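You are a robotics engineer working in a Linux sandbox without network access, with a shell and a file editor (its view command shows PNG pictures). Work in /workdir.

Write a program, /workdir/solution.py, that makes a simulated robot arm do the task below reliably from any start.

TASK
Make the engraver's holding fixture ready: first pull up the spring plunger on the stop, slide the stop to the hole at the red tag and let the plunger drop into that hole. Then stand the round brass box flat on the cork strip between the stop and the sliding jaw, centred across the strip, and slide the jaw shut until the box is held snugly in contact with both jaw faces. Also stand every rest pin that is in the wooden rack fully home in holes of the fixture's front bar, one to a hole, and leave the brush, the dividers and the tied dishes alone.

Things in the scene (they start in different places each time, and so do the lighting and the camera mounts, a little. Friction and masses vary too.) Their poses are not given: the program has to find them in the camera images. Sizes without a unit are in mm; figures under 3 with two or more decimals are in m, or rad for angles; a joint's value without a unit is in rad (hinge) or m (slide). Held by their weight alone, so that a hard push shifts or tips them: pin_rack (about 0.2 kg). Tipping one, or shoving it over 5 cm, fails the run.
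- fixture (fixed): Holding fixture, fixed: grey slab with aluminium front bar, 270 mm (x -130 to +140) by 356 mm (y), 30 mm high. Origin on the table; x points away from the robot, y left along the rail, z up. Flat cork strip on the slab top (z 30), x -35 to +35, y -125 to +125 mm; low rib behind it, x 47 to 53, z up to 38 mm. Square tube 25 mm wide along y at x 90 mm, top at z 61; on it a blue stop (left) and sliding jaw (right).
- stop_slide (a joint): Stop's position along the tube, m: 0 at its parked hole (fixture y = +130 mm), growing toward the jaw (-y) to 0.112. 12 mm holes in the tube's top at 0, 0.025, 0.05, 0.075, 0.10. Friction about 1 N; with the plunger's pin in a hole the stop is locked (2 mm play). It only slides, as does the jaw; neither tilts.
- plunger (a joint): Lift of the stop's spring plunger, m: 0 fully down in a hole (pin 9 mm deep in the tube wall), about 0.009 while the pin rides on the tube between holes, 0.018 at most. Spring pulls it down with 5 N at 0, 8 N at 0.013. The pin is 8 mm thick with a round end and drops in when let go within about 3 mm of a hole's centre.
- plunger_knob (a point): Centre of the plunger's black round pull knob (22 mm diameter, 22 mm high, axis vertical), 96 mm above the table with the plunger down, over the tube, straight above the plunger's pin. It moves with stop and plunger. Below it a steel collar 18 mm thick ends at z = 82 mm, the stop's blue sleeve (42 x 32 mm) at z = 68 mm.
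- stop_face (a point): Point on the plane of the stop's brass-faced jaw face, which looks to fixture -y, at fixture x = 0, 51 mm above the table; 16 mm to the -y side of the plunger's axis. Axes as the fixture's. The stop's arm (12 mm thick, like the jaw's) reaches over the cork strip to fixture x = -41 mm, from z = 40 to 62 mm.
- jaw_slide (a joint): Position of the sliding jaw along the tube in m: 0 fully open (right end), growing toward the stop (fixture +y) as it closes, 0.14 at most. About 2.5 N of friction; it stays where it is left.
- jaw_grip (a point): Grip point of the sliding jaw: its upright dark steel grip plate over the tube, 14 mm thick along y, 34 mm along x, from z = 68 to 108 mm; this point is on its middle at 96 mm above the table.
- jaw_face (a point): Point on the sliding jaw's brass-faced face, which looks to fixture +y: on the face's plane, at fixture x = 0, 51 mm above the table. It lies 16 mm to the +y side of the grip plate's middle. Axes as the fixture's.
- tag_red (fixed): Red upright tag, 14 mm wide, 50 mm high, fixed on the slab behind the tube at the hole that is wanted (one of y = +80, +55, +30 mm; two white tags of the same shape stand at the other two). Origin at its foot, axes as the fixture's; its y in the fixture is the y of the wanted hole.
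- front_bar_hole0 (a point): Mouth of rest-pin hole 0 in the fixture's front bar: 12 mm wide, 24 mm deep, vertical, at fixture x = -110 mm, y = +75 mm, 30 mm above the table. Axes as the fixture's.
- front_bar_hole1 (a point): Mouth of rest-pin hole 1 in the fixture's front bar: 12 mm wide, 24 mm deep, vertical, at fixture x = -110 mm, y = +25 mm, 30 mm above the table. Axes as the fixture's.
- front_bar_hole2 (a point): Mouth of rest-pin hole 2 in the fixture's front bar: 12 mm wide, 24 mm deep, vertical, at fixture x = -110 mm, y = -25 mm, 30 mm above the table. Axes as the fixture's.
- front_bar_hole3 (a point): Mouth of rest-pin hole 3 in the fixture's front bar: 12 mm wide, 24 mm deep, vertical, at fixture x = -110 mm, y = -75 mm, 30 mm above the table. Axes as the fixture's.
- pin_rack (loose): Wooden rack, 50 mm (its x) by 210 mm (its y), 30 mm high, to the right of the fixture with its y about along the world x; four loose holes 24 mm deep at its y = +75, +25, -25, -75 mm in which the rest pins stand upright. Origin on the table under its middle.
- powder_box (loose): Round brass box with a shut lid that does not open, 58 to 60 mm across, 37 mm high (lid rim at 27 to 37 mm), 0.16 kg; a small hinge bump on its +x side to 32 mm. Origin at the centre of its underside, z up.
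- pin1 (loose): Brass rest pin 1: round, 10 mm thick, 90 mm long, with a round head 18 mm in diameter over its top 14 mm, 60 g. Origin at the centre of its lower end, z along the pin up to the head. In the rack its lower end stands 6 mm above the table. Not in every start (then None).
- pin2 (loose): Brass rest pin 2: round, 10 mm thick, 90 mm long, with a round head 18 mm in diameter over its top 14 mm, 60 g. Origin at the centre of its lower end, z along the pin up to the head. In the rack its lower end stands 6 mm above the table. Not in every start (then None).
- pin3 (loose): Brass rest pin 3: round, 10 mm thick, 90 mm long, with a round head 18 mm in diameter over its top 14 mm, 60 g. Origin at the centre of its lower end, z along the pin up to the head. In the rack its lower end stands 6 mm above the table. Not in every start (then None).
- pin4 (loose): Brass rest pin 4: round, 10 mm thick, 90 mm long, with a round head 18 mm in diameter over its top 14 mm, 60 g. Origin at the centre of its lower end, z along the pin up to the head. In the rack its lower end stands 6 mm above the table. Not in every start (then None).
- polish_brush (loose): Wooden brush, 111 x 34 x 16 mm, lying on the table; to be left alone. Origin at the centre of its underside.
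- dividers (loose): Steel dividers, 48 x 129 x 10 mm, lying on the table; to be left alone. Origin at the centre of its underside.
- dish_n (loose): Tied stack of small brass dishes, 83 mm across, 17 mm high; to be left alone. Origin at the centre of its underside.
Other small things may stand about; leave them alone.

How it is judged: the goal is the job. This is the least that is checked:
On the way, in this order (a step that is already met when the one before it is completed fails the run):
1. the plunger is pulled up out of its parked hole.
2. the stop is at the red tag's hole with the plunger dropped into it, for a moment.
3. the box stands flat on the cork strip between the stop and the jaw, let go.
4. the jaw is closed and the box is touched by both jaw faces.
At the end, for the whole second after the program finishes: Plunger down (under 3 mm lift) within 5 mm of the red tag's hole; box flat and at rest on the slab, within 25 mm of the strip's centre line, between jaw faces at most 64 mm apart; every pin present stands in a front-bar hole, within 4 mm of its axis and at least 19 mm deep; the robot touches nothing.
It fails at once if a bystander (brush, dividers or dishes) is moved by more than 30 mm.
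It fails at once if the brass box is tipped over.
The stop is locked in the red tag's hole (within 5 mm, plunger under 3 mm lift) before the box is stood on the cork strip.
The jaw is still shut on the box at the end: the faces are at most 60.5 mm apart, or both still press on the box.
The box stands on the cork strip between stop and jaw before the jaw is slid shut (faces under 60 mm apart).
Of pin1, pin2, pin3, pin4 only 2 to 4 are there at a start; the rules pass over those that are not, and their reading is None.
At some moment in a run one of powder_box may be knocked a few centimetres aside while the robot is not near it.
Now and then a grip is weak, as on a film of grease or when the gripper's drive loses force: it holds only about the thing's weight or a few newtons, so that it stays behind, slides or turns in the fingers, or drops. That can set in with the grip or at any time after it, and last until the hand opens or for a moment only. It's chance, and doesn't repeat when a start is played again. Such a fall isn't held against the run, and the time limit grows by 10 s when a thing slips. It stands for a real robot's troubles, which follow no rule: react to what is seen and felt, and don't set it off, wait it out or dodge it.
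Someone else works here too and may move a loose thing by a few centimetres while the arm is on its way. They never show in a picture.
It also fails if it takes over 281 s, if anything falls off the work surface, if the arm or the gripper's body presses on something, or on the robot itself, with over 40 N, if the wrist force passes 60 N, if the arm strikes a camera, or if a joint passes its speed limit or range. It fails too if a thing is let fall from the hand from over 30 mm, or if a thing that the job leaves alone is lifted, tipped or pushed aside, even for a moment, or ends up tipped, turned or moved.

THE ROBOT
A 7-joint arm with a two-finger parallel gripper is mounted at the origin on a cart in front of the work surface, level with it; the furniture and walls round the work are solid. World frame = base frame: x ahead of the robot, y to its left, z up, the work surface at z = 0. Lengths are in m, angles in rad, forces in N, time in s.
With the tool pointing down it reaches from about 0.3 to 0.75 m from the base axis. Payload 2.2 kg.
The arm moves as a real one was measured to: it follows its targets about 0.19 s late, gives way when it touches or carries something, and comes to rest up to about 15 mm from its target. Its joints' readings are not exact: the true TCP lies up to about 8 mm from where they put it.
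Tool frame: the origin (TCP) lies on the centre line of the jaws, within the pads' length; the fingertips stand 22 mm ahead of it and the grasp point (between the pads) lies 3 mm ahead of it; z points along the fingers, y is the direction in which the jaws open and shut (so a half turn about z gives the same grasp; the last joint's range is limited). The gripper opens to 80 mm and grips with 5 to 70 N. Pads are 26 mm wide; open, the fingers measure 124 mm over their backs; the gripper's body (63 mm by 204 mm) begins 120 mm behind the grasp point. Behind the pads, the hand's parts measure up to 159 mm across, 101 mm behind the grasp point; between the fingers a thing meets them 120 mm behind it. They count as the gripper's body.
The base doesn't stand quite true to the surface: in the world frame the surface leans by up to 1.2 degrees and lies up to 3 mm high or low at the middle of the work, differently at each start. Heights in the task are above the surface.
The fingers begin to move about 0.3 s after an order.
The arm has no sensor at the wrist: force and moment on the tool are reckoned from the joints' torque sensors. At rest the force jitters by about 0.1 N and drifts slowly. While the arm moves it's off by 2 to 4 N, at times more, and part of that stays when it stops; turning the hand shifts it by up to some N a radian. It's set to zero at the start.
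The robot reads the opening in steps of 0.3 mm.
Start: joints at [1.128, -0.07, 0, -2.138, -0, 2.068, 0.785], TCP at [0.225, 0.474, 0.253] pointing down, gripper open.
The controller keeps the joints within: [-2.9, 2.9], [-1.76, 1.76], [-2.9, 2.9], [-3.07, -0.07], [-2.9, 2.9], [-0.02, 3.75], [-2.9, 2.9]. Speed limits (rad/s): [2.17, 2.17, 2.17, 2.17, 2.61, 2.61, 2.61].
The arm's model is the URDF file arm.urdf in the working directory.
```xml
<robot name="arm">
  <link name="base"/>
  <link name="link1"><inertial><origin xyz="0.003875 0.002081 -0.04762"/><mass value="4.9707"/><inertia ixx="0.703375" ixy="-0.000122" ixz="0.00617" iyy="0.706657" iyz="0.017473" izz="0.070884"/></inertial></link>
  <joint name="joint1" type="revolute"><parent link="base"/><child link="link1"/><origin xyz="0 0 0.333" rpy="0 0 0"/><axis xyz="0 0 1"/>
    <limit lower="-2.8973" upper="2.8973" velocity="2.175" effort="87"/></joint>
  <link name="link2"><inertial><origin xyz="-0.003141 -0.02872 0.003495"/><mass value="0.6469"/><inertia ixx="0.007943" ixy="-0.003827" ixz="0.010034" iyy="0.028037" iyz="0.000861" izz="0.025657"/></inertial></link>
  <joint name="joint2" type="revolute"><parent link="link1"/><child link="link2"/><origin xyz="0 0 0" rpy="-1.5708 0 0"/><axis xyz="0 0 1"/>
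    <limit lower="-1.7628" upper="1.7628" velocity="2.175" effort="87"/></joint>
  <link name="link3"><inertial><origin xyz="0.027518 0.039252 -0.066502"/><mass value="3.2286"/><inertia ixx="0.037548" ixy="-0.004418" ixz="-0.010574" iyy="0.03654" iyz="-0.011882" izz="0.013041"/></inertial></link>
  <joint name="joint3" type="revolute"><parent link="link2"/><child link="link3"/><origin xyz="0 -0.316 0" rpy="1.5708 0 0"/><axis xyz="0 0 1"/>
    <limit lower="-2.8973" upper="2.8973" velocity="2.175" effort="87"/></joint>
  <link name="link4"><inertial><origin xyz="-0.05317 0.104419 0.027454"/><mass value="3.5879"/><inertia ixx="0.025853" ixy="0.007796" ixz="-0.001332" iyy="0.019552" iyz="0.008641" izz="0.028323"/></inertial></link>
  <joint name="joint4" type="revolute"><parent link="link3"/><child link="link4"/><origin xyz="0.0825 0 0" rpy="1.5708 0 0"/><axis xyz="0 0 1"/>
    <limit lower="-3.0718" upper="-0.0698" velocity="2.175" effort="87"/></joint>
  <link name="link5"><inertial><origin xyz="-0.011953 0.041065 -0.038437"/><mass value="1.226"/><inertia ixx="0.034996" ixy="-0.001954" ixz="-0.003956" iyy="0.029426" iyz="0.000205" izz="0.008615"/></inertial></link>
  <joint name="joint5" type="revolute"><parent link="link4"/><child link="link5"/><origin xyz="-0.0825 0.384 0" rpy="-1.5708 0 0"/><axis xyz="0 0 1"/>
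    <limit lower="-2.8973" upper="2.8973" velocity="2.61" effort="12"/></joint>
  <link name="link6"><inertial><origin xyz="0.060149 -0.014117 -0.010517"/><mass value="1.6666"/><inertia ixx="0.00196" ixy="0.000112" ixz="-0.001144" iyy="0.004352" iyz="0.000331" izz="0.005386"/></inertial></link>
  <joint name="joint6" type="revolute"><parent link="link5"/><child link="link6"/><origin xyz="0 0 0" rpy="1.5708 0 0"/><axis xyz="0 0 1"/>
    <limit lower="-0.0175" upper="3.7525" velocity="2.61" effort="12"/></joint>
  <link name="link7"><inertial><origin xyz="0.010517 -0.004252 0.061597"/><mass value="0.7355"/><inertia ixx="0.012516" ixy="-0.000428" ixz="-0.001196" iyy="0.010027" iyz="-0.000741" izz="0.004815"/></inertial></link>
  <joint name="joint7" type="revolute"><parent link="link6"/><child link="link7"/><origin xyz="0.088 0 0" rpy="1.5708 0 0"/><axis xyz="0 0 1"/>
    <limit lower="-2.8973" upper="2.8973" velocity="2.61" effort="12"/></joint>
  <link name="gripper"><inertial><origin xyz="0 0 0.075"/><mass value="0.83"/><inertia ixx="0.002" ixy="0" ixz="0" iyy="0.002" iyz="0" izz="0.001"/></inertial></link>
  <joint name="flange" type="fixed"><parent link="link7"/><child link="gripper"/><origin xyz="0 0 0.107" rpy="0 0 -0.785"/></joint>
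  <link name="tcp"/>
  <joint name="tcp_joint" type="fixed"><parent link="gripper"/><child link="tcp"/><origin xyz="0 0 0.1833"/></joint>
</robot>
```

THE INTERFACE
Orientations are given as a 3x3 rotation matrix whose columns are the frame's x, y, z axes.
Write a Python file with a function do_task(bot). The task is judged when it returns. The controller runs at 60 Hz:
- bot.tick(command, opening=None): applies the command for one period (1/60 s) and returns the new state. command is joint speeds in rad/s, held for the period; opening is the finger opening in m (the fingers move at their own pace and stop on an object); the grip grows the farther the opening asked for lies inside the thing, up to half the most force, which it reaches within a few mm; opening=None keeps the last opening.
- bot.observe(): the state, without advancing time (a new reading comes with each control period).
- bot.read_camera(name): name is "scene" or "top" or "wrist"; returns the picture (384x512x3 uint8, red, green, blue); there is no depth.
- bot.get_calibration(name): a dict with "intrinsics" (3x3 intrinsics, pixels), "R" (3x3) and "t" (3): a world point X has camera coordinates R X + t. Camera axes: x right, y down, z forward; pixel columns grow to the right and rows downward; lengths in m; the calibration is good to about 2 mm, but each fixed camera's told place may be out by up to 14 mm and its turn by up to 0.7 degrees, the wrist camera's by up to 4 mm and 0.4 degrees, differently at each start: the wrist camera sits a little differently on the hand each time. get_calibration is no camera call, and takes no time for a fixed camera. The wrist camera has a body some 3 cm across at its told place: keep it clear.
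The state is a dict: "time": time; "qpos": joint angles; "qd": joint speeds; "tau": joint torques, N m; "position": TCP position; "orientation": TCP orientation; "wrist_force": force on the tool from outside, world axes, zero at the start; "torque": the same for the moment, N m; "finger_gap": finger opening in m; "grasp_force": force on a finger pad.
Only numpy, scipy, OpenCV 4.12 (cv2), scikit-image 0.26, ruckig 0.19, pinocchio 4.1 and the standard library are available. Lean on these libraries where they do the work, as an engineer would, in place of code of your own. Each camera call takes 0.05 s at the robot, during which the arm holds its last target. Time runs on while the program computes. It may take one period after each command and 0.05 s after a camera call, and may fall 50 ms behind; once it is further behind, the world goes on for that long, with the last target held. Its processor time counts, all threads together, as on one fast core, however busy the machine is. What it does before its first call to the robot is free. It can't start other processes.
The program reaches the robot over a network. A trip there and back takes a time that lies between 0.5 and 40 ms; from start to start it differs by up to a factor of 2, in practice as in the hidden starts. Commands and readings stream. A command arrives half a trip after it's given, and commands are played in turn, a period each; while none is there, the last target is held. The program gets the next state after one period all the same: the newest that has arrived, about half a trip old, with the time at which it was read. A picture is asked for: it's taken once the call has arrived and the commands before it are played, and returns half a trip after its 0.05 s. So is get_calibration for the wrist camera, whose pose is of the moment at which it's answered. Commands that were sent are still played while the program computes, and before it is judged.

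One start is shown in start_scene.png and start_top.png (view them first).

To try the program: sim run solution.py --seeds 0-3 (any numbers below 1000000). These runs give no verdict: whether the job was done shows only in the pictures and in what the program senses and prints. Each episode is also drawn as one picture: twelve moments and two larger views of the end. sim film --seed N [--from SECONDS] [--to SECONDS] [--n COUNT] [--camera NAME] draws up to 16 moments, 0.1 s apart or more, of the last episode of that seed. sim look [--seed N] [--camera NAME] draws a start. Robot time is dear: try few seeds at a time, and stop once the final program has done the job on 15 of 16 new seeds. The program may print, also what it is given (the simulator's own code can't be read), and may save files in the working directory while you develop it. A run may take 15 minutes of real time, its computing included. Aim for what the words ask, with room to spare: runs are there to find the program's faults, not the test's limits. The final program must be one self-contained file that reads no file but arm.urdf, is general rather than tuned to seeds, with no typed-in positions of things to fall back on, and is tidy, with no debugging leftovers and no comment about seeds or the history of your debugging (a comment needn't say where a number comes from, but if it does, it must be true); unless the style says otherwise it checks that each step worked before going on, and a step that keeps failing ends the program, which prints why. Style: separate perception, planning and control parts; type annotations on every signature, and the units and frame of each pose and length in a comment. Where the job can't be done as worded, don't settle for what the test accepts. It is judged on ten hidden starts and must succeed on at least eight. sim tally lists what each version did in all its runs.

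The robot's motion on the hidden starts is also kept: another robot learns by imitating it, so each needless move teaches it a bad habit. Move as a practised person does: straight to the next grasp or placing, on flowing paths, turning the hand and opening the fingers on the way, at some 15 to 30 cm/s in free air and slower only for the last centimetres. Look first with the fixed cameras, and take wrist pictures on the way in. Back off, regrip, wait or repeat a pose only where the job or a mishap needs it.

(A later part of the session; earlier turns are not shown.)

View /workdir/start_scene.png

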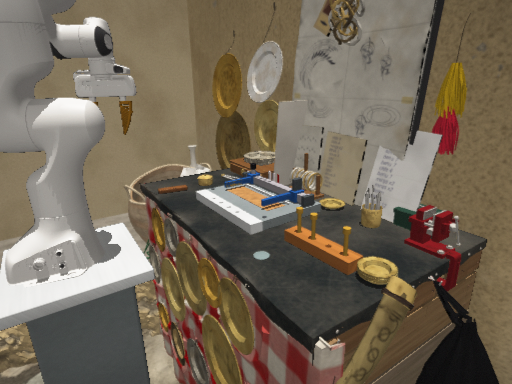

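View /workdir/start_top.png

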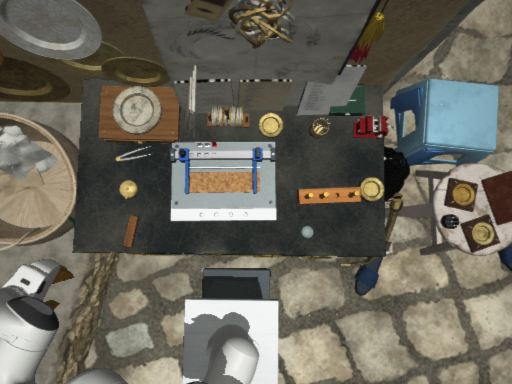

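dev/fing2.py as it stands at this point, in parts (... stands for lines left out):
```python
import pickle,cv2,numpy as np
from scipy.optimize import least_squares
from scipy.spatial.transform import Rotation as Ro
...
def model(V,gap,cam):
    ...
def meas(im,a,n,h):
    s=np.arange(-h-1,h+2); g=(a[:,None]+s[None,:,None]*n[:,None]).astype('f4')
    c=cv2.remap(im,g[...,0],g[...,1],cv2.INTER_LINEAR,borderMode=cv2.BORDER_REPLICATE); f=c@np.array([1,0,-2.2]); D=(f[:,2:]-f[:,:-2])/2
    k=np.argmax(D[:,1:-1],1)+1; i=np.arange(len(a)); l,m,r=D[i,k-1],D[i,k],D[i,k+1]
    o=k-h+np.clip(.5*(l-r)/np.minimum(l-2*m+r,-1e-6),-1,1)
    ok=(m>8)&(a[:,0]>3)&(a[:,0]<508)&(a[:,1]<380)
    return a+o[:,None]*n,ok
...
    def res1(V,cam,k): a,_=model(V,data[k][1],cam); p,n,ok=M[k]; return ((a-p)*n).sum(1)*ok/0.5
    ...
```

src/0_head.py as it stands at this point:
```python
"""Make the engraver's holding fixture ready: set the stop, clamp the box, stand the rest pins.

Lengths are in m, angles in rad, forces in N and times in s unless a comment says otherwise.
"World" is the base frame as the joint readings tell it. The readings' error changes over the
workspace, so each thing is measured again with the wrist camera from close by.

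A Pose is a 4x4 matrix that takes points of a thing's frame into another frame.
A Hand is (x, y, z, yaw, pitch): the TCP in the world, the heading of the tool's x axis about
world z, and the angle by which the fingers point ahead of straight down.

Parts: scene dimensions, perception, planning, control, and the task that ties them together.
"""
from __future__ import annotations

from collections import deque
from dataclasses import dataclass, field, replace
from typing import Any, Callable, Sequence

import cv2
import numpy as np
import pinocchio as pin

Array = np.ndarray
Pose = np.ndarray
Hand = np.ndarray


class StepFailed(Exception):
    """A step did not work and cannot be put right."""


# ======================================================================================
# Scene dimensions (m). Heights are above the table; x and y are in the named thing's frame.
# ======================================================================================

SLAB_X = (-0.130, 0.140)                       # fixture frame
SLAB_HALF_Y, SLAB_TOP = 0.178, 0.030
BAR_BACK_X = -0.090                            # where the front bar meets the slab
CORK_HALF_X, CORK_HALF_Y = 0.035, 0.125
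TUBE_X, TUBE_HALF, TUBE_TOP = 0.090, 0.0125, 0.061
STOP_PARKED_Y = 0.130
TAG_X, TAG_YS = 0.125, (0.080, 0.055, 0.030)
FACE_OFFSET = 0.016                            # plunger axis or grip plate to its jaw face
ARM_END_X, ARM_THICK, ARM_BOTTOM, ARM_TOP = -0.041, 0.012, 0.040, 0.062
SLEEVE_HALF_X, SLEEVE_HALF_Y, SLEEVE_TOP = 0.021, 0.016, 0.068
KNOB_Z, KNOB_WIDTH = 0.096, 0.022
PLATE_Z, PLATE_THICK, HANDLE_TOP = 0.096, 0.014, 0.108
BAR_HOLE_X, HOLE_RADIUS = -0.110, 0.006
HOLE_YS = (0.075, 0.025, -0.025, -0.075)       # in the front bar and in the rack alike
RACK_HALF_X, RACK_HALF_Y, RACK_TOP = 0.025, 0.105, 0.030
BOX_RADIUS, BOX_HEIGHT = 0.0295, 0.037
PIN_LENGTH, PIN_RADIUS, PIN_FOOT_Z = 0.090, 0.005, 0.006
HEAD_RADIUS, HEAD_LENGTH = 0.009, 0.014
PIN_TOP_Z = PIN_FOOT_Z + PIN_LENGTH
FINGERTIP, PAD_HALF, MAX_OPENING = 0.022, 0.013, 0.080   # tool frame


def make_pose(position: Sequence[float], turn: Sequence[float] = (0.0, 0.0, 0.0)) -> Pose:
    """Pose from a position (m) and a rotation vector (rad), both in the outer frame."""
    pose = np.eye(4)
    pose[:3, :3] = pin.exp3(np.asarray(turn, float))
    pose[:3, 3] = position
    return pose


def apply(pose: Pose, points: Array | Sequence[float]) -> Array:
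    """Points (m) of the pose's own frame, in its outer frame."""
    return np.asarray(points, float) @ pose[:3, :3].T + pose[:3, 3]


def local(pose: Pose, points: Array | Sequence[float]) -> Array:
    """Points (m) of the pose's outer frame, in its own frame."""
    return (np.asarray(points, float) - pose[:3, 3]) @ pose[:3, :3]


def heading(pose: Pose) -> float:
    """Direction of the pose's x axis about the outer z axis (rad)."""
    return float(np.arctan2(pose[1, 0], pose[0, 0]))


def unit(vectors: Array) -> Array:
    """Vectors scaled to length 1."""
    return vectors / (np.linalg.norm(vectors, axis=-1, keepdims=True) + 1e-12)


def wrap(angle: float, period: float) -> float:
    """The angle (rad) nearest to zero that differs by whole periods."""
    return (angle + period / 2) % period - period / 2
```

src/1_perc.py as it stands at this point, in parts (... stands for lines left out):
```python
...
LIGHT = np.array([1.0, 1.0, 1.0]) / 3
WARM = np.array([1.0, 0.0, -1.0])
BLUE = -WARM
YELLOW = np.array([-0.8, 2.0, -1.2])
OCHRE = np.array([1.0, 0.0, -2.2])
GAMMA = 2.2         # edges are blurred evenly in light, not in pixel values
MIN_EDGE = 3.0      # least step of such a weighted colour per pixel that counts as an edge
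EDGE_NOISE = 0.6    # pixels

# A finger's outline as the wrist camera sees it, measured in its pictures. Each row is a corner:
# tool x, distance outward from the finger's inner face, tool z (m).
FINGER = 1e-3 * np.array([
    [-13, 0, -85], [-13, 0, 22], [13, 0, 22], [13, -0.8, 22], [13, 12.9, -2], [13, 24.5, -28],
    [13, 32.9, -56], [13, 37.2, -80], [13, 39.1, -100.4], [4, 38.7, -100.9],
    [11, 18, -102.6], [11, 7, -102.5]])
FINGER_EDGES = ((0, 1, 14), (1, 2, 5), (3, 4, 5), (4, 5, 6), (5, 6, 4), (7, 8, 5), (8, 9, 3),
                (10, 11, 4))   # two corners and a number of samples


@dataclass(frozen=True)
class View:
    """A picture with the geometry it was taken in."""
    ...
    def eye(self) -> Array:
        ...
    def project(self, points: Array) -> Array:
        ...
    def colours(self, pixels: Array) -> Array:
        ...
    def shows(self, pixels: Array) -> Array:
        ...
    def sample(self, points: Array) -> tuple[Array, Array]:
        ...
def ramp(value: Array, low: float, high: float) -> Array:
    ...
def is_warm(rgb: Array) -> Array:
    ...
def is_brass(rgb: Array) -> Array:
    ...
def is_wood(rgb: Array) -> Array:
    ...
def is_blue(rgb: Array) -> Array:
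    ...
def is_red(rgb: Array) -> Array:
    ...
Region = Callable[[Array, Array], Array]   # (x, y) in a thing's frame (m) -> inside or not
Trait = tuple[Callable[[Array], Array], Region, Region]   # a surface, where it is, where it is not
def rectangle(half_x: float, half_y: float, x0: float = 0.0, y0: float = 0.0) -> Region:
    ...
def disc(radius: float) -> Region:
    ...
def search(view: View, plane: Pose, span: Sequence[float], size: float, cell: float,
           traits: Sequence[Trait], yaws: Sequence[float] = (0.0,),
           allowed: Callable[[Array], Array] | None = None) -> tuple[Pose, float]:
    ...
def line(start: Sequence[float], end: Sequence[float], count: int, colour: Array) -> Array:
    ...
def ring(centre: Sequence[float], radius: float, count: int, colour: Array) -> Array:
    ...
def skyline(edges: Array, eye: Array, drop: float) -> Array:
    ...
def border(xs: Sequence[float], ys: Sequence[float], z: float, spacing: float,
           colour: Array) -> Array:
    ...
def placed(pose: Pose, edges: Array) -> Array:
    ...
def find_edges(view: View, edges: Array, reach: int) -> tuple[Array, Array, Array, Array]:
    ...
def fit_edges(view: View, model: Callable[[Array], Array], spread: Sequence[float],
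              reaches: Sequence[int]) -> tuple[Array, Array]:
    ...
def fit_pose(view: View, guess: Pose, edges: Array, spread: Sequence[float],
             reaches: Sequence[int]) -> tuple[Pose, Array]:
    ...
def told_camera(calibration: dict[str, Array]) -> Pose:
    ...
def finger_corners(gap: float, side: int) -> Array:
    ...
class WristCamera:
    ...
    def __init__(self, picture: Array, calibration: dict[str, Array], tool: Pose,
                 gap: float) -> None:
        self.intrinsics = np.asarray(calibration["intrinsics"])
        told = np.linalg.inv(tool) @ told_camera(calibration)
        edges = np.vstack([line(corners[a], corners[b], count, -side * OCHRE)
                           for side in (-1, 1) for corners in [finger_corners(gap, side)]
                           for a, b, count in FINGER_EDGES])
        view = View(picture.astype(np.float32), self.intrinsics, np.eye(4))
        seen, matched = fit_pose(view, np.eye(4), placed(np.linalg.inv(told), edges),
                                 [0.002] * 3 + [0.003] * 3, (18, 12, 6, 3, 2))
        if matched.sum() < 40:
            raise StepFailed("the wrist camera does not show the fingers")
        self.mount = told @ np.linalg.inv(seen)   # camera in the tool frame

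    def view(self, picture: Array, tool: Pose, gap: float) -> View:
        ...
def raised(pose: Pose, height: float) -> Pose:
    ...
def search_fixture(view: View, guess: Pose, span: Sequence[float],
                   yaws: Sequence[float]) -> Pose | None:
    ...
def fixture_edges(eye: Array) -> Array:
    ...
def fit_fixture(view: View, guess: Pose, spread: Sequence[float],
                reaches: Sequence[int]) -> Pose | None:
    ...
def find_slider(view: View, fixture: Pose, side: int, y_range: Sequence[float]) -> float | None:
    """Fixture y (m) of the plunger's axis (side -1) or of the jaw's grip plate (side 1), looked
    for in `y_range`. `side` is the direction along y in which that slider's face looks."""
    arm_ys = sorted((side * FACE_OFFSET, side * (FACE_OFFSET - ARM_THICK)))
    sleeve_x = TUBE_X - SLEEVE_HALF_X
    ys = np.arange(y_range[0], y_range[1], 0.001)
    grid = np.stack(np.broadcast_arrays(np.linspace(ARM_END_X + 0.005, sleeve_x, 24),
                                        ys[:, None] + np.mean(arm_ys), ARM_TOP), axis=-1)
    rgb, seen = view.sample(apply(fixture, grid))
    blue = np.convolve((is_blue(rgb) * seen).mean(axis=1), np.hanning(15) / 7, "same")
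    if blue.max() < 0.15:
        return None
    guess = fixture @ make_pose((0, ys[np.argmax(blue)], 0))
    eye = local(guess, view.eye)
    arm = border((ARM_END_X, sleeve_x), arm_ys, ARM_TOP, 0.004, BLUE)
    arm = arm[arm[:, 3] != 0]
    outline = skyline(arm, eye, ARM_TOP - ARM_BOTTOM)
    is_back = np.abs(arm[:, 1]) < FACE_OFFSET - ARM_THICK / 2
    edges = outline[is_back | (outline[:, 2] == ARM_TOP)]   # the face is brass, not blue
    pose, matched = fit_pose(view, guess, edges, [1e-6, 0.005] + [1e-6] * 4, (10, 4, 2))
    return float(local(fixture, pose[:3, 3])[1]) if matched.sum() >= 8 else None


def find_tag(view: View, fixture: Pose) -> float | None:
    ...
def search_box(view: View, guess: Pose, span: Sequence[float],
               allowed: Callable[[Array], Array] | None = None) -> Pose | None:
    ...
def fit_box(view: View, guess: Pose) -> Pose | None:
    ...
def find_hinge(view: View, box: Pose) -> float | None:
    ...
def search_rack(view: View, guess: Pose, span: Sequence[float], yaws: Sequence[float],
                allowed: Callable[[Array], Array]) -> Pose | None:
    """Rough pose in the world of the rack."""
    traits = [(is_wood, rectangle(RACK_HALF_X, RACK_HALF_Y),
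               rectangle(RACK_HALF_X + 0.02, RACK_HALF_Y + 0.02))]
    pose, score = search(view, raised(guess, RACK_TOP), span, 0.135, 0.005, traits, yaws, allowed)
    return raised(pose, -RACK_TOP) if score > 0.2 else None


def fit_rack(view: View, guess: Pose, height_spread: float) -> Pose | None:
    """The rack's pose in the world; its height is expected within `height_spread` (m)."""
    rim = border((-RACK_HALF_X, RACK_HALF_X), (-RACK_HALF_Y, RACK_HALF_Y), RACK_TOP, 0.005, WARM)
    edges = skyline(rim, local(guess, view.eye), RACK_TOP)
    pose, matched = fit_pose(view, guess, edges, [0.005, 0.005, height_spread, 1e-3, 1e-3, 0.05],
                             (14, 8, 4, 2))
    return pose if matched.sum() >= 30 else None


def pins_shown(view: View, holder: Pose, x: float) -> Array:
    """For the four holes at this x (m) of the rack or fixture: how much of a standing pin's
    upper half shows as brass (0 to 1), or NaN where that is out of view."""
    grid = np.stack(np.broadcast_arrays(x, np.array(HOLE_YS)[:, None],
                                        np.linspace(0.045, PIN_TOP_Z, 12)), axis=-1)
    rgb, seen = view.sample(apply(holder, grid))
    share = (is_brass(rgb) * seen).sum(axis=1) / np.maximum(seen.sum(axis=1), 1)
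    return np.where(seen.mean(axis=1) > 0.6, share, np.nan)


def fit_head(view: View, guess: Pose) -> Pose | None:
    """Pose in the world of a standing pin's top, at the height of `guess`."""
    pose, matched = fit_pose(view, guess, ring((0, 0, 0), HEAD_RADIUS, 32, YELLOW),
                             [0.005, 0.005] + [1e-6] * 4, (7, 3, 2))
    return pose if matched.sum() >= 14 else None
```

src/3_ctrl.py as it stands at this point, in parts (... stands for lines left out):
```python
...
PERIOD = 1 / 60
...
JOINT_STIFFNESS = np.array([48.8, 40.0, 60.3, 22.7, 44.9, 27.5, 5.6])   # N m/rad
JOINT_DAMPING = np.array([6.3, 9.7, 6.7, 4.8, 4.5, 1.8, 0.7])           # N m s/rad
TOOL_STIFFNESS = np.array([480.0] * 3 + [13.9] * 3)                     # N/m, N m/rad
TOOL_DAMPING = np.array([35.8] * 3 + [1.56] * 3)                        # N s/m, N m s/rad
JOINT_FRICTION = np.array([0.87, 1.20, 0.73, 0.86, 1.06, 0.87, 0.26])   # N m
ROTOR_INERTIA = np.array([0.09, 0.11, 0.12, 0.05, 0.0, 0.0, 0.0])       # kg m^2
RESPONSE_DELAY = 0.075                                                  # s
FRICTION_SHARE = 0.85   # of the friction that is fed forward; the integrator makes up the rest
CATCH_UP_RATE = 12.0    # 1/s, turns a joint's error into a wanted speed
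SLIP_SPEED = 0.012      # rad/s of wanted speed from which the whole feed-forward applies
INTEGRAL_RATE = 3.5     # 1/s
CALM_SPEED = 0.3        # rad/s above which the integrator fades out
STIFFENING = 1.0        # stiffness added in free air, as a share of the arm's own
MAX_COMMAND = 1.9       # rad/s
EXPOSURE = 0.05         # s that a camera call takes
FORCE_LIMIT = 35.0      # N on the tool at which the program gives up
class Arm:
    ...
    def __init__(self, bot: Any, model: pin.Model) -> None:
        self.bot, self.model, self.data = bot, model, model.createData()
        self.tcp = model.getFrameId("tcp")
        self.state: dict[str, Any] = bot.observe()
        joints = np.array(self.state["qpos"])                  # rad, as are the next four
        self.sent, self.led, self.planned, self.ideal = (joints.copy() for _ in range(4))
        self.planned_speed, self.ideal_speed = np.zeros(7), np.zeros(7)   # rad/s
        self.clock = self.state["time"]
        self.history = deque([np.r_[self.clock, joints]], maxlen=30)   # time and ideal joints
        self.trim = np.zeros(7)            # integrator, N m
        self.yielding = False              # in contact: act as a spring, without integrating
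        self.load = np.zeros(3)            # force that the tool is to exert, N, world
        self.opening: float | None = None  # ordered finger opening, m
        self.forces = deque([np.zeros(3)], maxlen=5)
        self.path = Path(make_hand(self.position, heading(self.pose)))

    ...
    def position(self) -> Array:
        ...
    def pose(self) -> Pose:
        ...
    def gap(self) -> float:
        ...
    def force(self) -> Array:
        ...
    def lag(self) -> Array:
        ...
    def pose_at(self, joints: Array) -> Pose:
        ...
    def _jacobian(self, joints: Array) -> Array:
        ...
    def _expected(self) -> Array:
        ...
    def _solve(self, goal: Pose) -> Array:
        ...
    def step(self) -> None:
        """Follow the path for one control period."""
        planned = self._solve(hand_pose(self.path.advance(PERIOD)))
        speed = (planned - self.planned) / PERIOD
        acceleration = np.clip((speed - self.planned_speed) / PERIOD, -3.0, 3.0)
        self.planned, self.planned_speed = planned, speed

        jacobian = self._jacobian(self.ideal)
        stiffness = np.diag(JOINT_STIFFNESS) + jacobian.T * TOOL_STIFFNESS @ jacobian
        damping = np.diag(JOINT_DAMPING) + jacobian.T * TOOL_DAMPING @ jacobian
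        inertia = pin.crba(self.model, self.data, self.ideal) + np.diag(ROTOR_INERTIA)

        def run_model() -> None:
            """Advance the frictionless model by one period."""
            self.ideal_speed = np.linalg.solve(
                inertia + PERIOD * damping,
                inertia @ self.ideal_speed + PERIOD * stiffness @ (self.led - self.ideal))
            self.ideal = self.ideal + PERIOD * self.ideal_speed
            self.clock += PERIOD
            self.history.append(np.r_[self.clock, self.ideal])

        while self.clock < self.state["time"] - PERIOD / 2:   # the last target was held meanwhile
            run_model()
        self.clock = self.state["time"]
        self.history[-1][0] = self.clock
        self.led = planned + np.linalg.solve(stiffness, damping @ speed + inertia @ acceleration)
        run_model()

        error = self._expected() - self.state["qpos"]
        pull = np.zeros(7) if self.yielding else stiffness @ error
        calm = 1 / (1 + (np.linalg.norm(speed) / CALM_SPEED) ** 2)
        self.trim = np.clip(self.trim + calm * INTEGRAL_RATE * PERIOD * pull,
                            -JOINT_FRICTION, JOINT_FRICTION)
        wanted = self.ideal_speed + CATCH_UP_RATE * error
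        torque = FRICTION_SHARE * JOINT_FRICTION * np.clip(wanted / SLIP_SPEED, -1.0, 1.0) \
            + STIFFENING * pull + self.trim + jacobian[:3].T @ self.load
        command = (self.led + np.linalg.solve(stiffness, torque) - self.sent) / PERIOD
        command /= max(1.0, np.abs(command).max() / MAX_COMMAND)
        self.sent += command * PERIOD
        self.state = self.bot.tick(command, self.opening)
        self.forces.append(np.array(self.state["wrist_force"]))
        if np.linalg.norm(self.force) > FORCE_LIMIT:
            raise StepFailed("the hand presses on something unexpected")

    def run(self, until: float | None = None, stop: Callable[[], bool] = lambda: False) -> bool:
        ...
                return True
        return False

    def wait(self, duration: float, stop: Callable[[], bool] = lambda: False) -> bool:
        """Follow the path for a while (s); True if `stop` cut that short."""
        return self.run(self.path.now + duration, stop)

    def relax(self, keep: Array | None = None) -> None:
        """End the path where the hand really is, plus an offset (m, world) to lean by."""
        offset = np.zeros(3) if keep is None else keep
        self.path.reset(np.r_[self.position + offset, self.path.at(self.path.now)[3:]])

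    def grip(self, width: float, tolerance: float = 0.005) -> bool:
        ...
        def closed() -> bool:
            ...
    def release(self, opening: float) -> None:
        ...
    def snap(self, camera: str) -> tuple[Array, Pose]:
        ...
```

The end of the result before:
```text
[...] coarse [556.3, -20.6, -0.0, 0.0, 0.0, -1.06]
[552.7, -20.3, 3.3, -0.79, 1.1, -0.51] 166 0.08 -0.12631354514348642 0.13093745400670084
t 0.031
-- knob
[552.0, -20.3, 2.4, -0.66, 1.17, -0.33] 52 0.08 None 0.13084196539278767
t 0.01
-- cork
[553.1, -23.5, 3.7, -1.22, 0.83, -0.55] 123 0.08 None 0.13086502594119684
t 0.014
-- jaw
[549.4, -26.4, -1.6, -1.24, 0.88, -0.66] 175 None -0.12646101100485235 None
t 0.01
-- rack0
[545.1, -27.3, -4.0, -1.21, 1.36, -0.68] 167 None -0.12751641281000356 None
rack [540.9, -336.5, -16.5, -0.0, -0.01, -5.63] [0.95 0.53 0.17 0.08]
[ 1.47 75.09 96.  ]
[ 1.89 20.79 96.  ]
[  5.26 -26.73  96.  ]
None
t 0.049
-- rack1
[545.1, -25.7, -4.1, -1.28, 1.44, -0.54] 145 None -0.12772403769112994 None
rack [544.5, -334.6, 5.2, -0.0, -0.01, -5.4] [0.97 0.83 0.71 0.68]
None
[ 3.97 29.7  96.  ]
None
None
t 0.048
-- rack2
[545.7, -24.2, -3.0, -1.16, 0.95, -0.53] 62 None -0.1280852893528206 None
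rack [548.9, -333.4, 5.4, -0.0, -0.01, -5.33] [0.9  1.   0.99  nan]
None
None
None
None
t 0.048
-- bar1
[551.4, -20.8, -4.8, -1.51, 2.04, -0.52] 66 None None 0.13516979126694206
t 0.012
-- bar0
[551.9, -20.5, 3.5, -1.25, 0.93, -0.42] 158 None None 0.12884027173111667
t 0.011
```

```bash
cd /workdir; python - <<'E'
import re
def sub(f,a,b,c=1):
    s=open(f).read(); assert a in s,(f,a); open(f,'w').write(s.replace(a,b))
sub('dev/fing2.py',"f=c@np.array([1,0,-2.2]); D=(f[:,2:]-f[:,:-2])/2","f=c**2.2@np.array([1,0,-2.2]); D=(f[:,2:]-f[:,:-2])/(4.4*(c.mean(2).max(1,keepdims=True)+1)**1.2)")
sub('dev/fing2.py',"m>8","m>3")
H='src/0_head.py'
sub(H,'''A Hand is (x, y, z, yaw, pitch): the TCP in the world, the heading of the tool's x axis about
world z, and the angle by which the fingers point ahead of straight down.''','''A Hand is (x, y, z, roll, pitch, yaw): the TCP in the world, and the angles by which the tool is
turned from pointing straight down with its x axis along world x.''')
sub(H,"BAR_BACK_X = -0.090 ","BAR_BACK_X = -0.0896")
sub(H,"CORK_HALF_X, CORK_HALF_Y = 0.035, 0.125","CORK_HALF_X = 0.0354")
sub(H,"BAR_HOLE_X, HOLE_RADIUS = -0.110, 0.006","BAR_HOLE_X, HOLE_RADIUS = -0.110, 0.0063")
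P='src/1_perc.py'
sub(P,"sorted((side * FACE_OFFSET, side * (FACE_OFFSET - ARM_THICK)))","sorted((side * (FACE_OFFSET - 0.001), side * (FACE_OFFSET - ARM_THICK + 0.001)))")
s=open(P).read()
a=s.index('def fit_rack'); b=s.index('def pins_shown')
s=s[:a]+'''def fit_rack(view: View, guess: Pose) -> Pose | None:
    """The rack's pose in the world, on the plane on which `guess` stands."""
    rim = border((-RACK_HALF_X, RACK_HALF_X), (-RACK_HALF_Y, RACK_HALF_Y), RACK_TOP, 0.005, WARM)
    pose, matched = fit_pose(view, guess, rim, [0.005, 0.005, 0.001, 1e-6, 1e-6, 0.05], (10, 5, 2))
    return pose if matched.sum() >= 25 else None


'''+s[b:]
a=s.index('def fit_head')
s=s[:a]+'''def find_head(view: View, guess: Pose) -> Pose | None:
    """Pose in the world of a standing pin's top, at the height of `guess` and close to it."""
    guess, _ = search(view, guess, (0.014, 0.014), 0.013, 0.001,
                      [(is_brass, disc(HEAD_RADIUS), disc(0.013))])
    pose, matched = fit_pose(view, guess, ring((0, 0, 0), HEAD_RADIUS, 32, YELLOW),
                             [0.003, 0.003, 0.002] + [1e-6] * 3, (6, 3, 2))
    return pose if matched.sum() >= 14 else None


def pin_edges(eye: Array) -> Array:
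    """Outline of a pin that is seen from above and aside, from `eye` (m). All is in the frame of
    the pin's top, whose z axis points from the pin's foot to its head."""
    towards = unit(eye * (1, 1, 0))
    aside = PIN_RADIUS * np.array([-towards[1], towards[0], 0.0])
    foot, neck = np.array([0, 0, -PIN_LENGTH]), np.array([0, 0, -0.045])
    rim = ring(foot, PIN_RADIUS, 28, WARM)
    head = skyline(ring((0, 0, 0), HEAD_RADIUS, 28, WARM), eye, HEAD_LENGTH)
    return np.vstack([rim[rim[:, :3] @ towards > 0.3 * PIN_RADIUS],
                      line(foot + aside, neck + aside, 8, WARM),
                      line(neck - aside, foot - aside, 8, WARM),
                      head[np.abs(head[:, :3] @ aside) < 0.75 * HEAD_RADIUS * PIN_RADIUS]])


def fit_held_pin(view: View, guess: Pose) -> Pose | None:
    """Pose in the tool frame of the top of the pin in the hand, given a guess in that frame.
    The pin's y axis is along the tool's, so that the pads leave it free only along x and z and
    about y."""
    start = view.tool @ guess
    pose, matched = fit_pose(view, start, pin_edges(local(start, view.eye)),
                             [0.0015, 0.0006, 0.003, 0.015, 0.08, 1e-6], (14, 7, 3, 2))
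    seen = matched[:10].sum() >= 5 and matched.sum() >= 18
    return np.linalg.inv(view.tool) @ pose if seen else None


'''
open(P,'w').write(s)
open('src/2_plan.py','w').write('''# ======================================================================================
# Planning
# ======================================================================================

CRUISE_SPEED, TURN_SPEED = 0.23, 1.1        # m/s and rad/s that set a free stroke's duration
DOWN = np.diag([1.0, -1.0, -1.0, 1.0])      # the tool pointing straight down
UP = np.array([0.0, 0.0, 1.0])
HEIGHT = np.r_[UP, 0.0, 0.0, 0.0]           # picks the height out of a Hand


def hand_pose(hand: Hand) -> Pose:
    """The tool's pose in the world for a Hand."""
    pose = make_pose(hand[:3])
    pose[:3, :3] = pin.rpy.rpyToMatrix(hand[3:])
    return pose @ DOWN


def hand_of(tool: Pose) -> Hand:
    """The Hand for a pose of the tool in the world."""
    return np.r_[tool[:3, 3], pin.rpy.matrixToRpy((tool @ DOWN)[:3, :3])]


def hand_at(frame: Pose, point: Sequence[float], yaw: float = 0.0, tilt: float = 0.0) -> Hand:
    """The Hand that points down at a point (m) of a frame, turned by `yaw` about that frame's z
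    axis and with the fingers pointing ahead by `tilt` (rad)."""
    return hand_of(frame @ make_pose(point, (0, 0, yaw)) @ make_pose((0, 0, 0), (0, -tilt, 0)) @ DOWN)


def ease(phase: float) -> float:
    """Share of a minimum-jerk stroke that is done at a share of its time."""
    u = min(max(phase, 0.0), 1.0)
    return u ** 3 * (10 - 15 * u + 6 * u * u)


def stroke_time(change: Hand) -> float:
    """Duration (s) of a free stroke by this change of the Hand."""
    length, turn = np.linalg.norm(change[:3]), np.linalg.norm(change[3:])
    return float(max(0.45 + length / CRUISE_SPEED, 0.3 + turn / TURN_SPEED))


class Path:
    """The hand's planned way: a sum of overlapping minimum-jerk strokes, so that legs and
    corrections blend into each other. Times are on the path's own clock (s)."""

    def __init__(self, hand: Hand) -> None:
        self.now = 0.0
        self.base = hand.copy()
        self.strokes: list[tuple[float, float, Hand]] = []   # start, duration, change

    @property
    def hand(self) -> Hand:
        """The Hand that is due now."""
        return self.base + sum(change * ease((self.now - start) / duration)
                               for start, duration, change in self.strokes)

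    @property
    def goal(self) -> Hand:
        """Where the hand is once all strokes are done."""
        return self.base + sum(change for _, _, change in self.strokes)

    @property
    def end(self) -> float:
        """When all strokes are done."""
        return max([self.now] + [start + duration for start, duration, _ in self.strokes])

    def advance(self, period: float) -> Hand:
        """Move the clock on (s) and return the Hand that is due."""
        self.now += period
        self.base = self.base + sum(c for s, d, c in self.strokes if s + d <= self.now)
        self.strokes = [(s, d, c) for s, d, c in self.strokes if s + d > self.now]
        return self.hand

    def add(self, change: Hand, duration: float | None = None, start: float = 0.0) -> None:
        """Add a stroke that starts now or later."""
        self.strokes.append((max(start, self.now), duration or stroke_time(change), change))

    def shift(self, offset: Array, duration: float | None = None, start: float = 0.0) -> None:
        """Add a stroke by an offset (m, world) that does not turn the hand."""
        self.add(np.r_[offset, 0.0, 0.0, 0.0], duration, start)

    def steer(self, goal: Hand) -> None:
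        """Bend the path to a new goal, without ending later unless the change needs it."""
        change = goal - self.goal
        self.add(change, max(self.end - self.now, stroke_time(change) - 0.2))

    def reset(self, hand: Hand) -> None:
        """Drop all strokes and stay at this Hand."""
        self.base, self.strokes = hand.copy(), []

    def travel(self, goal: Hand, cruise: float = 0.0) -> None:
        """Add an arc to a goal that rises early, to the world height `cruise` (m) at least, and
        sinks late."""
        duration = stroke_time(goal - self.goal)
        rise = (max(cruise, goal[2], self.goal[2]) - self.goal[2]) * HEIGHT
        self.add(rise, min(duration, stroke_time(rise)))
        change = goal - self.goal
        fall_time = min(duration, stroke_time(change * HEIGHT) + 0.3)
        self.add(change * (1 - HEIGHT), duration)
        self.add(change * HEIGHT, fall_time, self.now + duration - fall_time)


''')
C='src/3_ctrl.py'
sub(C,"Path(make_hand(self.position, heading(self.pose)))","Path(hand_of(self.pose))")
sub(C,"self.path.at(self.path.now)[3:]","self.path.hand[3:]")
E
python dev/fing2.py
```

```text
16 0.48927386608503265
12 0.33786492760828535
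8 0.1901133006950588
4 0.13864345391519287
3 0.1282179434562789
3 0.12770391277253548
[[ -13.04   -0.02  -85.  ]
 [ -13.03   -0.03   22.02]
 [  13.     -0.     22.01]
 [  13.     14.65   -2.  ]
 [  13.     25.81  -28.  ]
 [  12.99   34.06  -56.  ]
 [  13.     38.18  -80.  ]
 [  13.     39.96 -100.06]
 [   4.     37.92 -102.1 ]
 [  10.46   18.   -101.94]
 [  10.25    7.   -101.79]
 [  13.      1.35   22.  ]]
post [0.22 0.38 0.11 0.09 0.08 0.09]
[ 0.29  0.26 -0.01 -0.    0.01 -0.01] [1.88 1.52 1.7  0.14 0.16 0.14] [3.37 3.68 3.52 0.33 0.37 0.28] 4.279608195883414
[[ 2.11 -1.54  0.73 -0.24  0.08  0.15]
 [ 1.6   2.96  0.12 -0.03  0.06  0.15]
 [ 3.01 -0.33 -0.9   0.16  0.   -0.16]
 [-0.26 -0.39  1.37 -0.12  0.03  0.01]
 [-1.15 -0.04 -3.52 -0.12  0.17  0.22]
 [-2.91 -1.23 -1.94 -0.01  0.04 -0.18]
 [-0.11 -1.3   2.43 -0.13  0.15  0.15]
 [-0.38  1.46  0.52  0.06  0.2   0.2 ]]
```

```bash
cd /workdir; python - <<'E'
s=open('src/1_perc.py').read()
a=s.index('    [-13, 0, -85]'); b=s.index('FINGER_EDGES')
s=s[:a]+'''    [-13, 0, -85], [-13, 0, 22], [13, 0, 22], [13, 1.4, 22], [13, 14.6, -2], [13, 25.8, -28],
    [13, 34.1, -56], [13, 38.2, -80], [13, 40.0, -100.1], [4, 37.9, -102.1],
    [10.5, 18, -101.9], [10.3, 7, -101.8]])
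'''+s[b:]
open('src/1_perc.py','w').write(s)
E
cat > src/4_task.py <<'E'
# ======================================================================================
# The task
# ======================================================================================

ATTEMPTS = 4
REACH_CENTRE, REACH_SPAN = (0.53, 0.0, 0.0), (0.20, 0.48)   # m, world: where things are looked for
RAIL_TILT = np.radians(25)   # over the tube the hand leans back, clear of what stands behind
PLUNGER_LIFT = 0.014         # m
PLUNGER_PULL = 8.0           # N that hold it there
BOX_GRIP_Z = 0.034           # m, TCP above the box's underside
BOX_PLAY = 0.005             # m left between box and stop on setting it down
HINGE_ANGLE = np.radians(40)  # grip to hinge: neither the pads nor the jaw faces meet the bump
PIN_GRIP_DEPTH = 0.005       # m, TCP below a pin's top
PIN_OPENING = 0.036          # m
OVER_HANDLES = HANDLE_TOP + FINGERTIP + 0.010   # m, TCP height that clears all of the fixture


class Job:
    """What is known of the scene, and the steps of the task. Loose things are kept in the
    fixture's frame, so that they move along when the fixture is measured anew."""

    def __init__(self, bot: Any, model: pin.Model) -> None:
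        self.arm = Arm(bot, model)
        self.path = self.arm.path
        self.top_calibration = bot.get_calibration("top")
        calibration = bot.get_calibration("wrist")
        picture, tool = self.arm.snap("wrist")
        self.wrist = WristCamera(picture, calibration, tool, self.arm.gap)

        view = self.look_from_top()
        centre = make_pose(REACH_CENTRE)
        rough = need(search_fixture(view, centre, REACH_SPAN, np.radians(np.arange(-24, 25, 4))),
                     "the fixture")
        self.fixture = need(fit_fixture(view, rough, [0.006] * 2 + [1e-6] * 3 + [0.04], (4, 2, 2)),
                            "the fixture's edges")           # in the world
        self.seen_from_top = self.fixture                    # with the top camera's own error
        self.measured = False                                # by the wrist camera
        self.tag_y = find_tag(view, self.fixture)            # m, fixture frame, as are the next two
        self.stop_y = STOP_PARKED_Y
        self.jaw_y = need(find_slider(view, self.fixture, 1, (-0.14, 0.0)), "the jaw")
        self.box = self.relative(need(search_box(view, centre, REACH_SPAN, self.off_slab), "the box"))
        rack = need(search_rack(view, centre, REACH_SPAN, np.radians(np.arange(-90, 90, 6)),
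                                self.off_slab), "the rack")
        rack = need(fit_rack(view, rack), "the rack's edges")
        self.rack = self.relative(rack)
        self.in_rack = pins_shown(view, rack, 0.0) > 0.45    # per hole
        self.in_bar = np.zeros(len(HOLE_YS), bool)
        self.hinge: float | None = None                      # rad, world, modulo pi

    # ---- Looking ----

    def look_from_top(self) -> View:
        """A picture of the top camera."""
        picture, _ = self.arm.snap("top")
        return View(picture.astype(np.float32), np.asarray(self.top_calibration["intrinsics"]),
                    told_camera(self.top_calibration))

    def look(self) -> View:
        """A picture of the wrist camera."""
        return self.wrist.view(*self.arm.snap("wrist"), self.arm.gap)

    def relative(self, pose: Pose) -> Pose:
        """A pose in the world, in the fixture's frame."""
        return np.linalg.inv(self.fixture) @ pose

    def off_slab(self, points: Array) -> Array:
        """Which points (m, world) lie beside the fixture."""
        x, y, _ = np.moveaxis(local(self.fixture, points), -1, 0)
        return (x < SLAB_X[0]) | (x > SLAB_X[1]) | (np.abs(y) > SLAB_HALF_Y)

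    def measure_fixture(self, view: View) -> bool:
        """Update the fixture's pose from a wrist picture; False if it shows too little."""
        if self.measured:
            pose = fit_fixture(view, self.fixture, [0.003] * 3 + [0.006] * 3, (9, 5, 3, 2))
        else:
            pose = search_fixture(view, self.fixture, (0.045, 0.045), (0.0,))
            if pose is not None:
                pose = fit_fixture(view, pose, [0.006] * 3 + [0.015] * 3, (12, 8, 4, 2))
        if pose is not None:
            self.fixture, self.measured = pose, True
        return pose is not None

    def height(self, above_table: float) -> float:
        """World z (m) of a height above the table, where the hand is."""
        x, y, _ = local(self.fixture, self.path.goal[:3])
        return float(apply(self.fixture, (x, y, above_table))[2])

    # ---- Moving ----

    def lift_off(self, clear: float, top: float, stop: Callable[[], bool] = lambda: False) -> bool:
        """Rise until the TCP is `clear` (m) above the table and leave the hand on its way up to
        `top` (m); True if `stop` cut that short."""
        self.arm.yielding = False
        self.path.shift(self.fixture[:3, 2] * max(0.0, self.height(top) - self.path.goal[2]))
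        level = self.height(clear)
        self.arm.run(stop=lambda: stop() or self.path.hand[2] >= level)
        return stop()

    def feel(self, direction: Array, limit: float) -> bool:
        """Follow the path to its end; True if the tool meets `limit` (N) against its way along
        `direction` (world) first, in which case it stops there."""
        start = self.arm.force
        touched = self.arm.run(self.path.end + 0.1,
                               lambda: (start - self.arm.force) @ direction > limit)
        if touched:
            self.arm.relax()
        return touched

    def reach(self, goal: Hand, locate: Callable[[View], Hand | None], hover: float,
              opening: float, cruise: float = 0.0) -> bool:
        """Take the open hand to a grasp, coming down from `hover` (m) above it. `locate` gives
        the grasp anew from the pictures taken on the way in. False if it finds none or the
        fingers land on something."""
        self.arm.opening = opening
        self.path.travel(goal + hover * HEIGHT, cruise)
        for lead in (0.85, 0.35, 0.2, 0.2, 0.0):
            self.arm.run(self.path.end - lead)
            grasp = locate(self.look())
            if grasp is not None:
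                change = grasp + hover * HEIGHT - self.path.goal
                self.path.steer(grasp + hover * HEIGHT)
                if lead < 0.5 and np.linalg.norm(change[:3]) < 0.008:
                    break
        else:
            return False
        self.path.shift(-hover * UP, 0.5 + hover / 0.2, self.path.end - 0.4)
        self.arm.run(self.path.end - 0.6)
        return not self.feel(-UP, 7.0)

    def let_go(self, opening: float, lean: Array | None = None) -> None:
        """Take the load off the held thing, but for a `lean` (m, world), and open to `opening` (m)."""
        self.arm.yielding, self.arm.load = True, np.zeros(3)
        self.arm.relax(lean)
        self.arm.release(opening)

    # ---- The stop ----

    def knob_grasp(self) -> Hand:
        """The grasp on the plunger's knob."""
        return hand_at(self.fixture, (TUBE_X - 0.002, self.stop_y, KNOB_Z + 0.005), tilt=RAIL_TILT)

    def locate_stop(self, view: View) -> Hand | None:
        """Measure the fixture, the tag and the stop; the grasp on the knob, if it is seen."""
        if not self.measure_fixture(view):
            return None
        self.tag_y = find_tag(view, self.fixture) or self.tag_y
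        stop_y = find_slider(view, self.fixture, -1, (0.012, 0.140))
        if stop_y is None:
            return None
        self.stop_y = stop_y
        return self.knob_grasp()

    def move_stop(self, goal_y: float) -> bool:
        """With the knob gripped: pull the plunger, slide it to fixture y `goal_y` (m), let it
        down. True if it went all the way down there."""
        arm, up, along = self.arm, self.fixture[:3, 2], self.fixture[:3, 1]
        arm.relax()
        start, unloaded = arm.position, arm.force
        lift = lambda: (arm.position - start) @ up
        slipped = lambda: arm.gap < KNOB_WIDTH - 0.004

        self.path.shift(PLUNGER_LIFT * up, 0.5)
        arm.exert(PLUNGER_PULL * up, 0.35)
        if not arm.wait(1.5, lambda: lift() > PLUNGER_LIFT - 0.002) or slipped() \
                or (unloaded - arm.force) @ up < 0.5 * PLUNGER_PULL:
            return False
        way = goal_y - local(self.fixture, start)[1]
        self.path.shift(way * along, 0.6 + abs(way) / 0.14)
        if self.feel(np.sign(way) * along, 10.0):
            return False
        self.path.shift(-PLUNGER_LIFT * up, 0.5)
        arm.exert(np.zeros(3), 0.5)
        return arm.wait(1.0, lambda: lift() < 0.002)

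    def set_stop(self) -> None:
        """Lock the stop in the red tag's hole."""
        for _ in range(ATTEMPTS + 2):
            if self.reach(self.knob_grasp(), self.locate_stop, 0.038, 0.046) \
                    and self.arm.grip(KNOB_WIDTH):
                dropped = self.move_stop(need(self.tag_y, "the red tag"))
                if not dropped:
                    print("the plunger was not felt to drop into the tag's hole")
            self.let_go(0.046)
            self.lift_off(OVER_HANDLES - 0.012, OVER_HANDLES)
            if self.locate_stop(self.look()) is not None and self.tag_y is not None \
                    and abs(self.stop_y - self.tag_y) < 0.003:
                self.stop_y = self.tag_y
                return
        raise StepFailed("the stop could not be locked at the red tag")

    # ---- The box and the jaw ----

    def box_grasp(self) -> Hand:
        """The grasp on the box, askew to its hinge."""
        hinge = 0.0 if self.hinge is None else self.hinge - heading(self.fixture)
        yaw = np.pi / 2 + wrap(hinge, np.pi) - HINGE_ANGLE
        return hand_at(self.fixture, self.box[:3, 3] + (0, 0, BOX_GRIP_Z), yaw)

    def locate_box(self, view: View) -> Hand | None:
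        """Measure the box; the grasp on it, if it is seen."""
        rough = search_box(view, self.fixture @ self.box, (0.08, 0.08), self.off_slab)
        box = None if rough is None else fit_box(view, rough)
        if box is None:
            return None
        self.box = self.relative(box)
        if self.hinge is None:
            self.hinge = find_hinge(view, box)
        return self.box_grasp()

    def carry_box(self) -> bool:
        """With the box gripped: stand it on the cork beside the stop. True if it got there."""
        arm = self.arm
        lost = lambda: arm.gap < 2 * BOX_RADIUS - 0.006
        arm.relax()
        arm.exert(1.6 * UP, 0.2)
        place = np.array([0.0, self.stop_y - FACE_OFFSET - BOX_PLAY - BOX_RADIUS, SLAB_TOP])
        hover = ARM_TOP - SLAB_TOP + 0.014
        above = lambda: hand_at(self.fixture, place + (0, 0, BOX_GRIP_Z + hover), np.pi / 2)
        if self.lift_off(BOX_GRIP_Z + 0.030, BOX_GRIP_Z + SLAB_TOP + hover, lost):
            return False
        self.path.travel(above())
        if arm.run(self.path.end - 0.4, lost):
            return False
        self.measure_fixture(self.look())
        self.path.steer(above())
        self.path.shift(-(hover - 0.006) * UP, 0.7, self.path.end - 0.3)
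        self.path.shift(-0.018 * UP, 0.8, self.path.end - 0.35)
        arm.run(self.path.end - 0.95)
        if not self.feel(-UP, 5.0):
            return False
        self.box = make_pose(place)
        return True

    def stand_box(self) -> None:
        """Stand the box on the cork strip."""
        for _ in range(ATTEMPTS):
            if self.reach(self.box_grasp(), self.locate_box, 0.045, MAX_OPENING) \
                    and self.arm.grip(2 * BOX_RADIUS) and self.carry_box():
                self.let_go(0.076)
                self.lift_off(OVER_HANDLES - 0.035, OVER_HANDLES)
                return
            raise StepFailed("box")

    def plate_grasp(self) -> Hand:
        """The grasp on the jaw's grip plate."""
        return hand_at(self.fixture, (TUBE_X - 0.002, self.jaw_y, PLATE_Z + 0.008), tilt=RAIL_TILT)

    def locate_jaw(self, view: View) -> Hand | None:
        """Measure the fixture and the jaw; the grasp on its plate, if it is seen."""
        if not self.measure_fixture(view):
            return None
        jaw_y = find_slider(view, self.fixture, 1, (-0.14, self.stop_y - 0.05))
        if jaw_y is None:
            return None
        self.jaw_y = jaw_y
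        return self.plate_grasp()

    def close_jaw(self) -> None:
        """Slide the jaw shut on the box."""
        arm = self.arm
        if not (self.reach(self.plate_grasp(), self.locate_jaw, 0.036, 0.040)
                and arm.grip(PLATE_THICK)):
            raise StepFailed("jaw")
        along = self.fixture[:3, 1]
        arm.relax()
        shut = self.stop_y - 2 * FACE_OFFSET - 2 * BOX_RADIUS
        way = shut - local(self.fixture, arm.position)[1]
        arm.exert(2.5 * along, 0.2)
        self.path.shift((way - 0.012) * along, 0.5 + way / 0.16)
        self.path.shift(0.026 * along, 0.9, self.path.end - 0.4)
        self.feel(along, 12.0)
        print("jaw", shut, local(self.fixture, arm.position)[1])
        self.let_go(0.036, 0.002 * along)
        self.lift_off(OVER_HANDLES - 0.012, OVER_HANDLES)
        self.locate_jaw(self.look())
        print("jaw seen", self.jaw_y)

    # ---- The pins ----

    def next_in_rack(self) -> Pose:
        """Pose in the world of the top of the pin in the rack that is nearest to the front bar."""
        tops = [self.rack @ make_pose((0, y, PIN_TOP_Z)) for y in np.array(HOLE_YS)[self.in_rack]]
        return self.fixture @ min(tops, key=lambda top: np.hypot(top[0, 3] - BAR_HOLE_X, top[1, 3]))

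    def locate_pin(self, view: View) -> Hand | None:
        """Measure the rack and its pins; the grasp on the next one, if it is seen."""
        self.measure_fixture(view)
        guess = self.fixture @ self.rack
        rough = search_rack(view, guess, (0.06, 0.06), np.radians([-14, -7, 0, 7, 14]), self.off_slab)
        rack = None if rough is None else fit_rack(view, rough)
        if rack is None:
            return None
        self.rack = self.relative(rack)
        shown = pins_shown(view, rack, 0.0)
        self.in_rack = np.where(np.isnan(shown), self.in_rack, shown > 0.45)
        head = find_head(view, self.next_in_rack()) if self.in_rack.any() else None
        if head is None:
            return None
        self.head = head
        return hand_at(head, (0, 0, -PIN_GRIP_DEPTH))

    def insertion(self, held: Pose, hole: int, above: float) -> Hand:
        """The Hand that holds a pin upright with its foot `above` (m) a bar hole's mouth, on the
        camera's line of sight to that mouth. `held` is the pin's top in the tool frame."""
        tool = self.fixture @ make_pose((BAR_HOLE_X, HOLE_YS[hole], SLAB_TOP + PIN_LENGTH)) \
            @ np.linalg.inv(held)
        sight = apply(tool, self.wrist.mount[:3, 3] - apply(held, (0, 0, -PIN_LENGTH))) - tool[:3, 3]
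        return hand_of(tool) + np.r_[sight * above / (sight @ self.fixture[:3, 2]), 0, 0, 0]

    def insert_pin(self, held: Pose, hole: int) -> bool:
        """With a pin gripped and clear of everything: stand it in a hole of the bar."""
        arm = self.arm
        lost = lambda: arm.gap < 2 * PIN_RADIUS - 0.003
        self.path.travel(self.insertion(held, hole, 0.020))
        for lead, above in ((0.4, 0.020), (0.1, 0.006)):
            if arm.run(self.path.end - lead, lost):
                return False
            view = self.look()
            self.measure_fixture(view)
            seen = fit_held_pin(view, held)
            print("held", None if seen is None else (apply(seen, (0, 0, -PIN_LENGTH)), seen[:3, 3], seen[:3, 2]))
            held = held if seen is None else seen
            self.path.steer(self.insertion(held, hole, above))
            if above > 0.01:
                self.path.add(self.insertion(held, hole, 0.006) - self.path.goal, 0.55, self.path.end - 0.3)
        arm.run(self.path.end)
        print("err", arm.position - self.path.goal[:3])
        self.path.add(self.insertion(held, hole, -0.002) - self.path.goal, 0.5)
        self.path.shift(-0.030 * self.fixture[:3, 2], 0.9, self.path.end - 0.2)
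        self.feel(-UP, 5.0)
        foot = local(self.fixture, apply(arm.pose @ held, (0, 0, -PIN_LENGTH)))
        print("foot", foot)
        return foot[2] < PIN_FOOT_Z + 0.008

    def stand_pins(self) -> None:
        """Stand every pin of the rack in the front bar."""
        while self.in_rack.any():
            if not (self.reach(hand_at(self.next_in_rack(), (0, 0, -PIN_GRIP_DEPTH)), self.locate_pin,
                               0.040, PIN_OPENING) and self.arm.grip(2 * HEAD_RADIUS)):
                raise StepFailed("pin grasp")
            self.arm.relax()
            held = make_pose((0, 0, -PIN_GRIP_DEPTH)) @ DOWN
            hole = int(np.flatnonzero(~self.in_bar)[-int(self.in_rack.sum())])
            source = int(np.argmin(np.abs(local(self.fixture @ self.rack, self.head[:3, 3])[1] - np.array(HOLE_YS))))
            self.in_rack[source] = False
            grip_z = PIN_LENGTH - PIN_GRIP_DEPTH
            self.lift_off(grip_z + RACK_TOP + 0.003, grip_z + RACK_TOP + 0.022)
            if not self.insert_pin(held, hole):
                raise StepFailed("pin insertion")
            self.in_bar[hole] = True
            self.let_go(PIN_OPENING)
            self.lift_off(PIN_TOP_Z + FINGERTIP + 0.002, PIN_TOP_Z + FINGERTIP + 0.016)
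        self.arm.run()
        self.look()


def need(value: Any, what: str) -> Any:
    """The result of a search, which must have found something."""
    if value is None:
        raise StepFailed(f"{what} was not found in the pictures")
    return value


def do_task(bot: Any) -> None:
    """Set the stop, clamp the box and stand the pins; print why if a step keeps failing."""
    try:
        job = Job(bot, pin.buildModelFromUrdf("arm.urdf"))
        job.set_stop()
        job.stand_box()
        job.close_jaw()
        job.stand_pins()
        print("done")
    except StepFailed as failure:
        print(f"gave up: {failure}")
E
python - <<'E'
f='src/3_ctrl.py'; s=open(f).read()
s=s.replace('''        self.load = np.zeros(3)            # force that the tool is to exert, N, world
''','''        self.load = np.zeros(3)            # force that the tool exerts, N, world
        self.load_goal, self.load_rate = np.zeros(3), 0.0   # N and N/s
''').replace('''        wanted = self.ideal_speed''','''        change = self.load_goal - self.load
        self.load = self.load + unit(change) * min(np.linalg.norm(change), self.load_rate * PERIOD)
        wanted = self.ideal_speed''').replace('''    def relax(self''','''    def exert(self, force: Array, duration: float) -> None:
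        """Build up an expected load (N, world) over a time (s), so that the arm does not give."""
        self.load_goal, self.load_rate = force, np.linalg.norm(force - self.load) / duration

    def relax(self''')
open(f,'w').write(s)
f='src/4_task.py'; s=open(f).read()
s=s.replace("        self.arm.yielding, self.arm.load = True, np.zeros(3)\n","        self.arm.yielding = True\n        self.arm.exert(np.zeros(3), 0.2)\n")
open(f,'w').write(s)
E
cat > dev/rec_tail.py <<'E'

# ---------------- development recorder ----------------
import pickle as _pk, time as _tm, hashlib as _hl, traceback as _tb
np.set_printoptions(precision=4,suppress=True,linewidth=200)
_inner=do_task
class _Rec:
    def __init__(s,b): s.b=b; s.log=[]; s.hook=None
    def observe(s): r=s.b.observe(); s.log.append(('obs',None,r)); return r
    def tick(s,c,o=None):
        if s.hook: o=s.hook(s,o)
        r=s.b.tick(c,o); s.log.append(('tick',(np.array(c),o),r)); s.last=r; return r
    def read_camera(s,n): r=s.b.read_camera(n); s.log.append(('cam',n,r)); return r
    def get_calibration(s,n): r=s.b.get_calibration(n); s.log.append(('cal',n,r)); return r
def do_task(bot):
    r=_Rec(bot); r.hook=globals().get('_HOOK'); name='r%d'%(_tm.time()*1000%1e8); print('LOG',name)
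    import builtins
    globals()['print']=lambda *a: builtins.print('[%.1f]'%getattr(r,'last',{'time':0})['time'],*a)
    try: _inner(r)
    except Exception: _tb.print_exc(file=__import__('sys').stdout)
    _pk.dump(r.log,open(f'data/{name}.pkl','wb'))
E
cat > dev/build.sh <<'E'
cat src/*.py > solution.py; cat solution.py dev/rec_tail.py $1 > dev/run.py
E
sh dev/build.sh; sim run dev/run.py --seeds 1
```

```text
seed 1: ran (11.39 s)
  peaks (forces smoothed over 0.04 s; joint_speed as a share of its limit): {'wrist_N': 11.99, 'joint_speed': 0.31}
  printed:
    LOG r21586443
    [10.1] gave up: box
seed 1 drawn, picture: /workdir/pics/film_4_1.png
1 run
```

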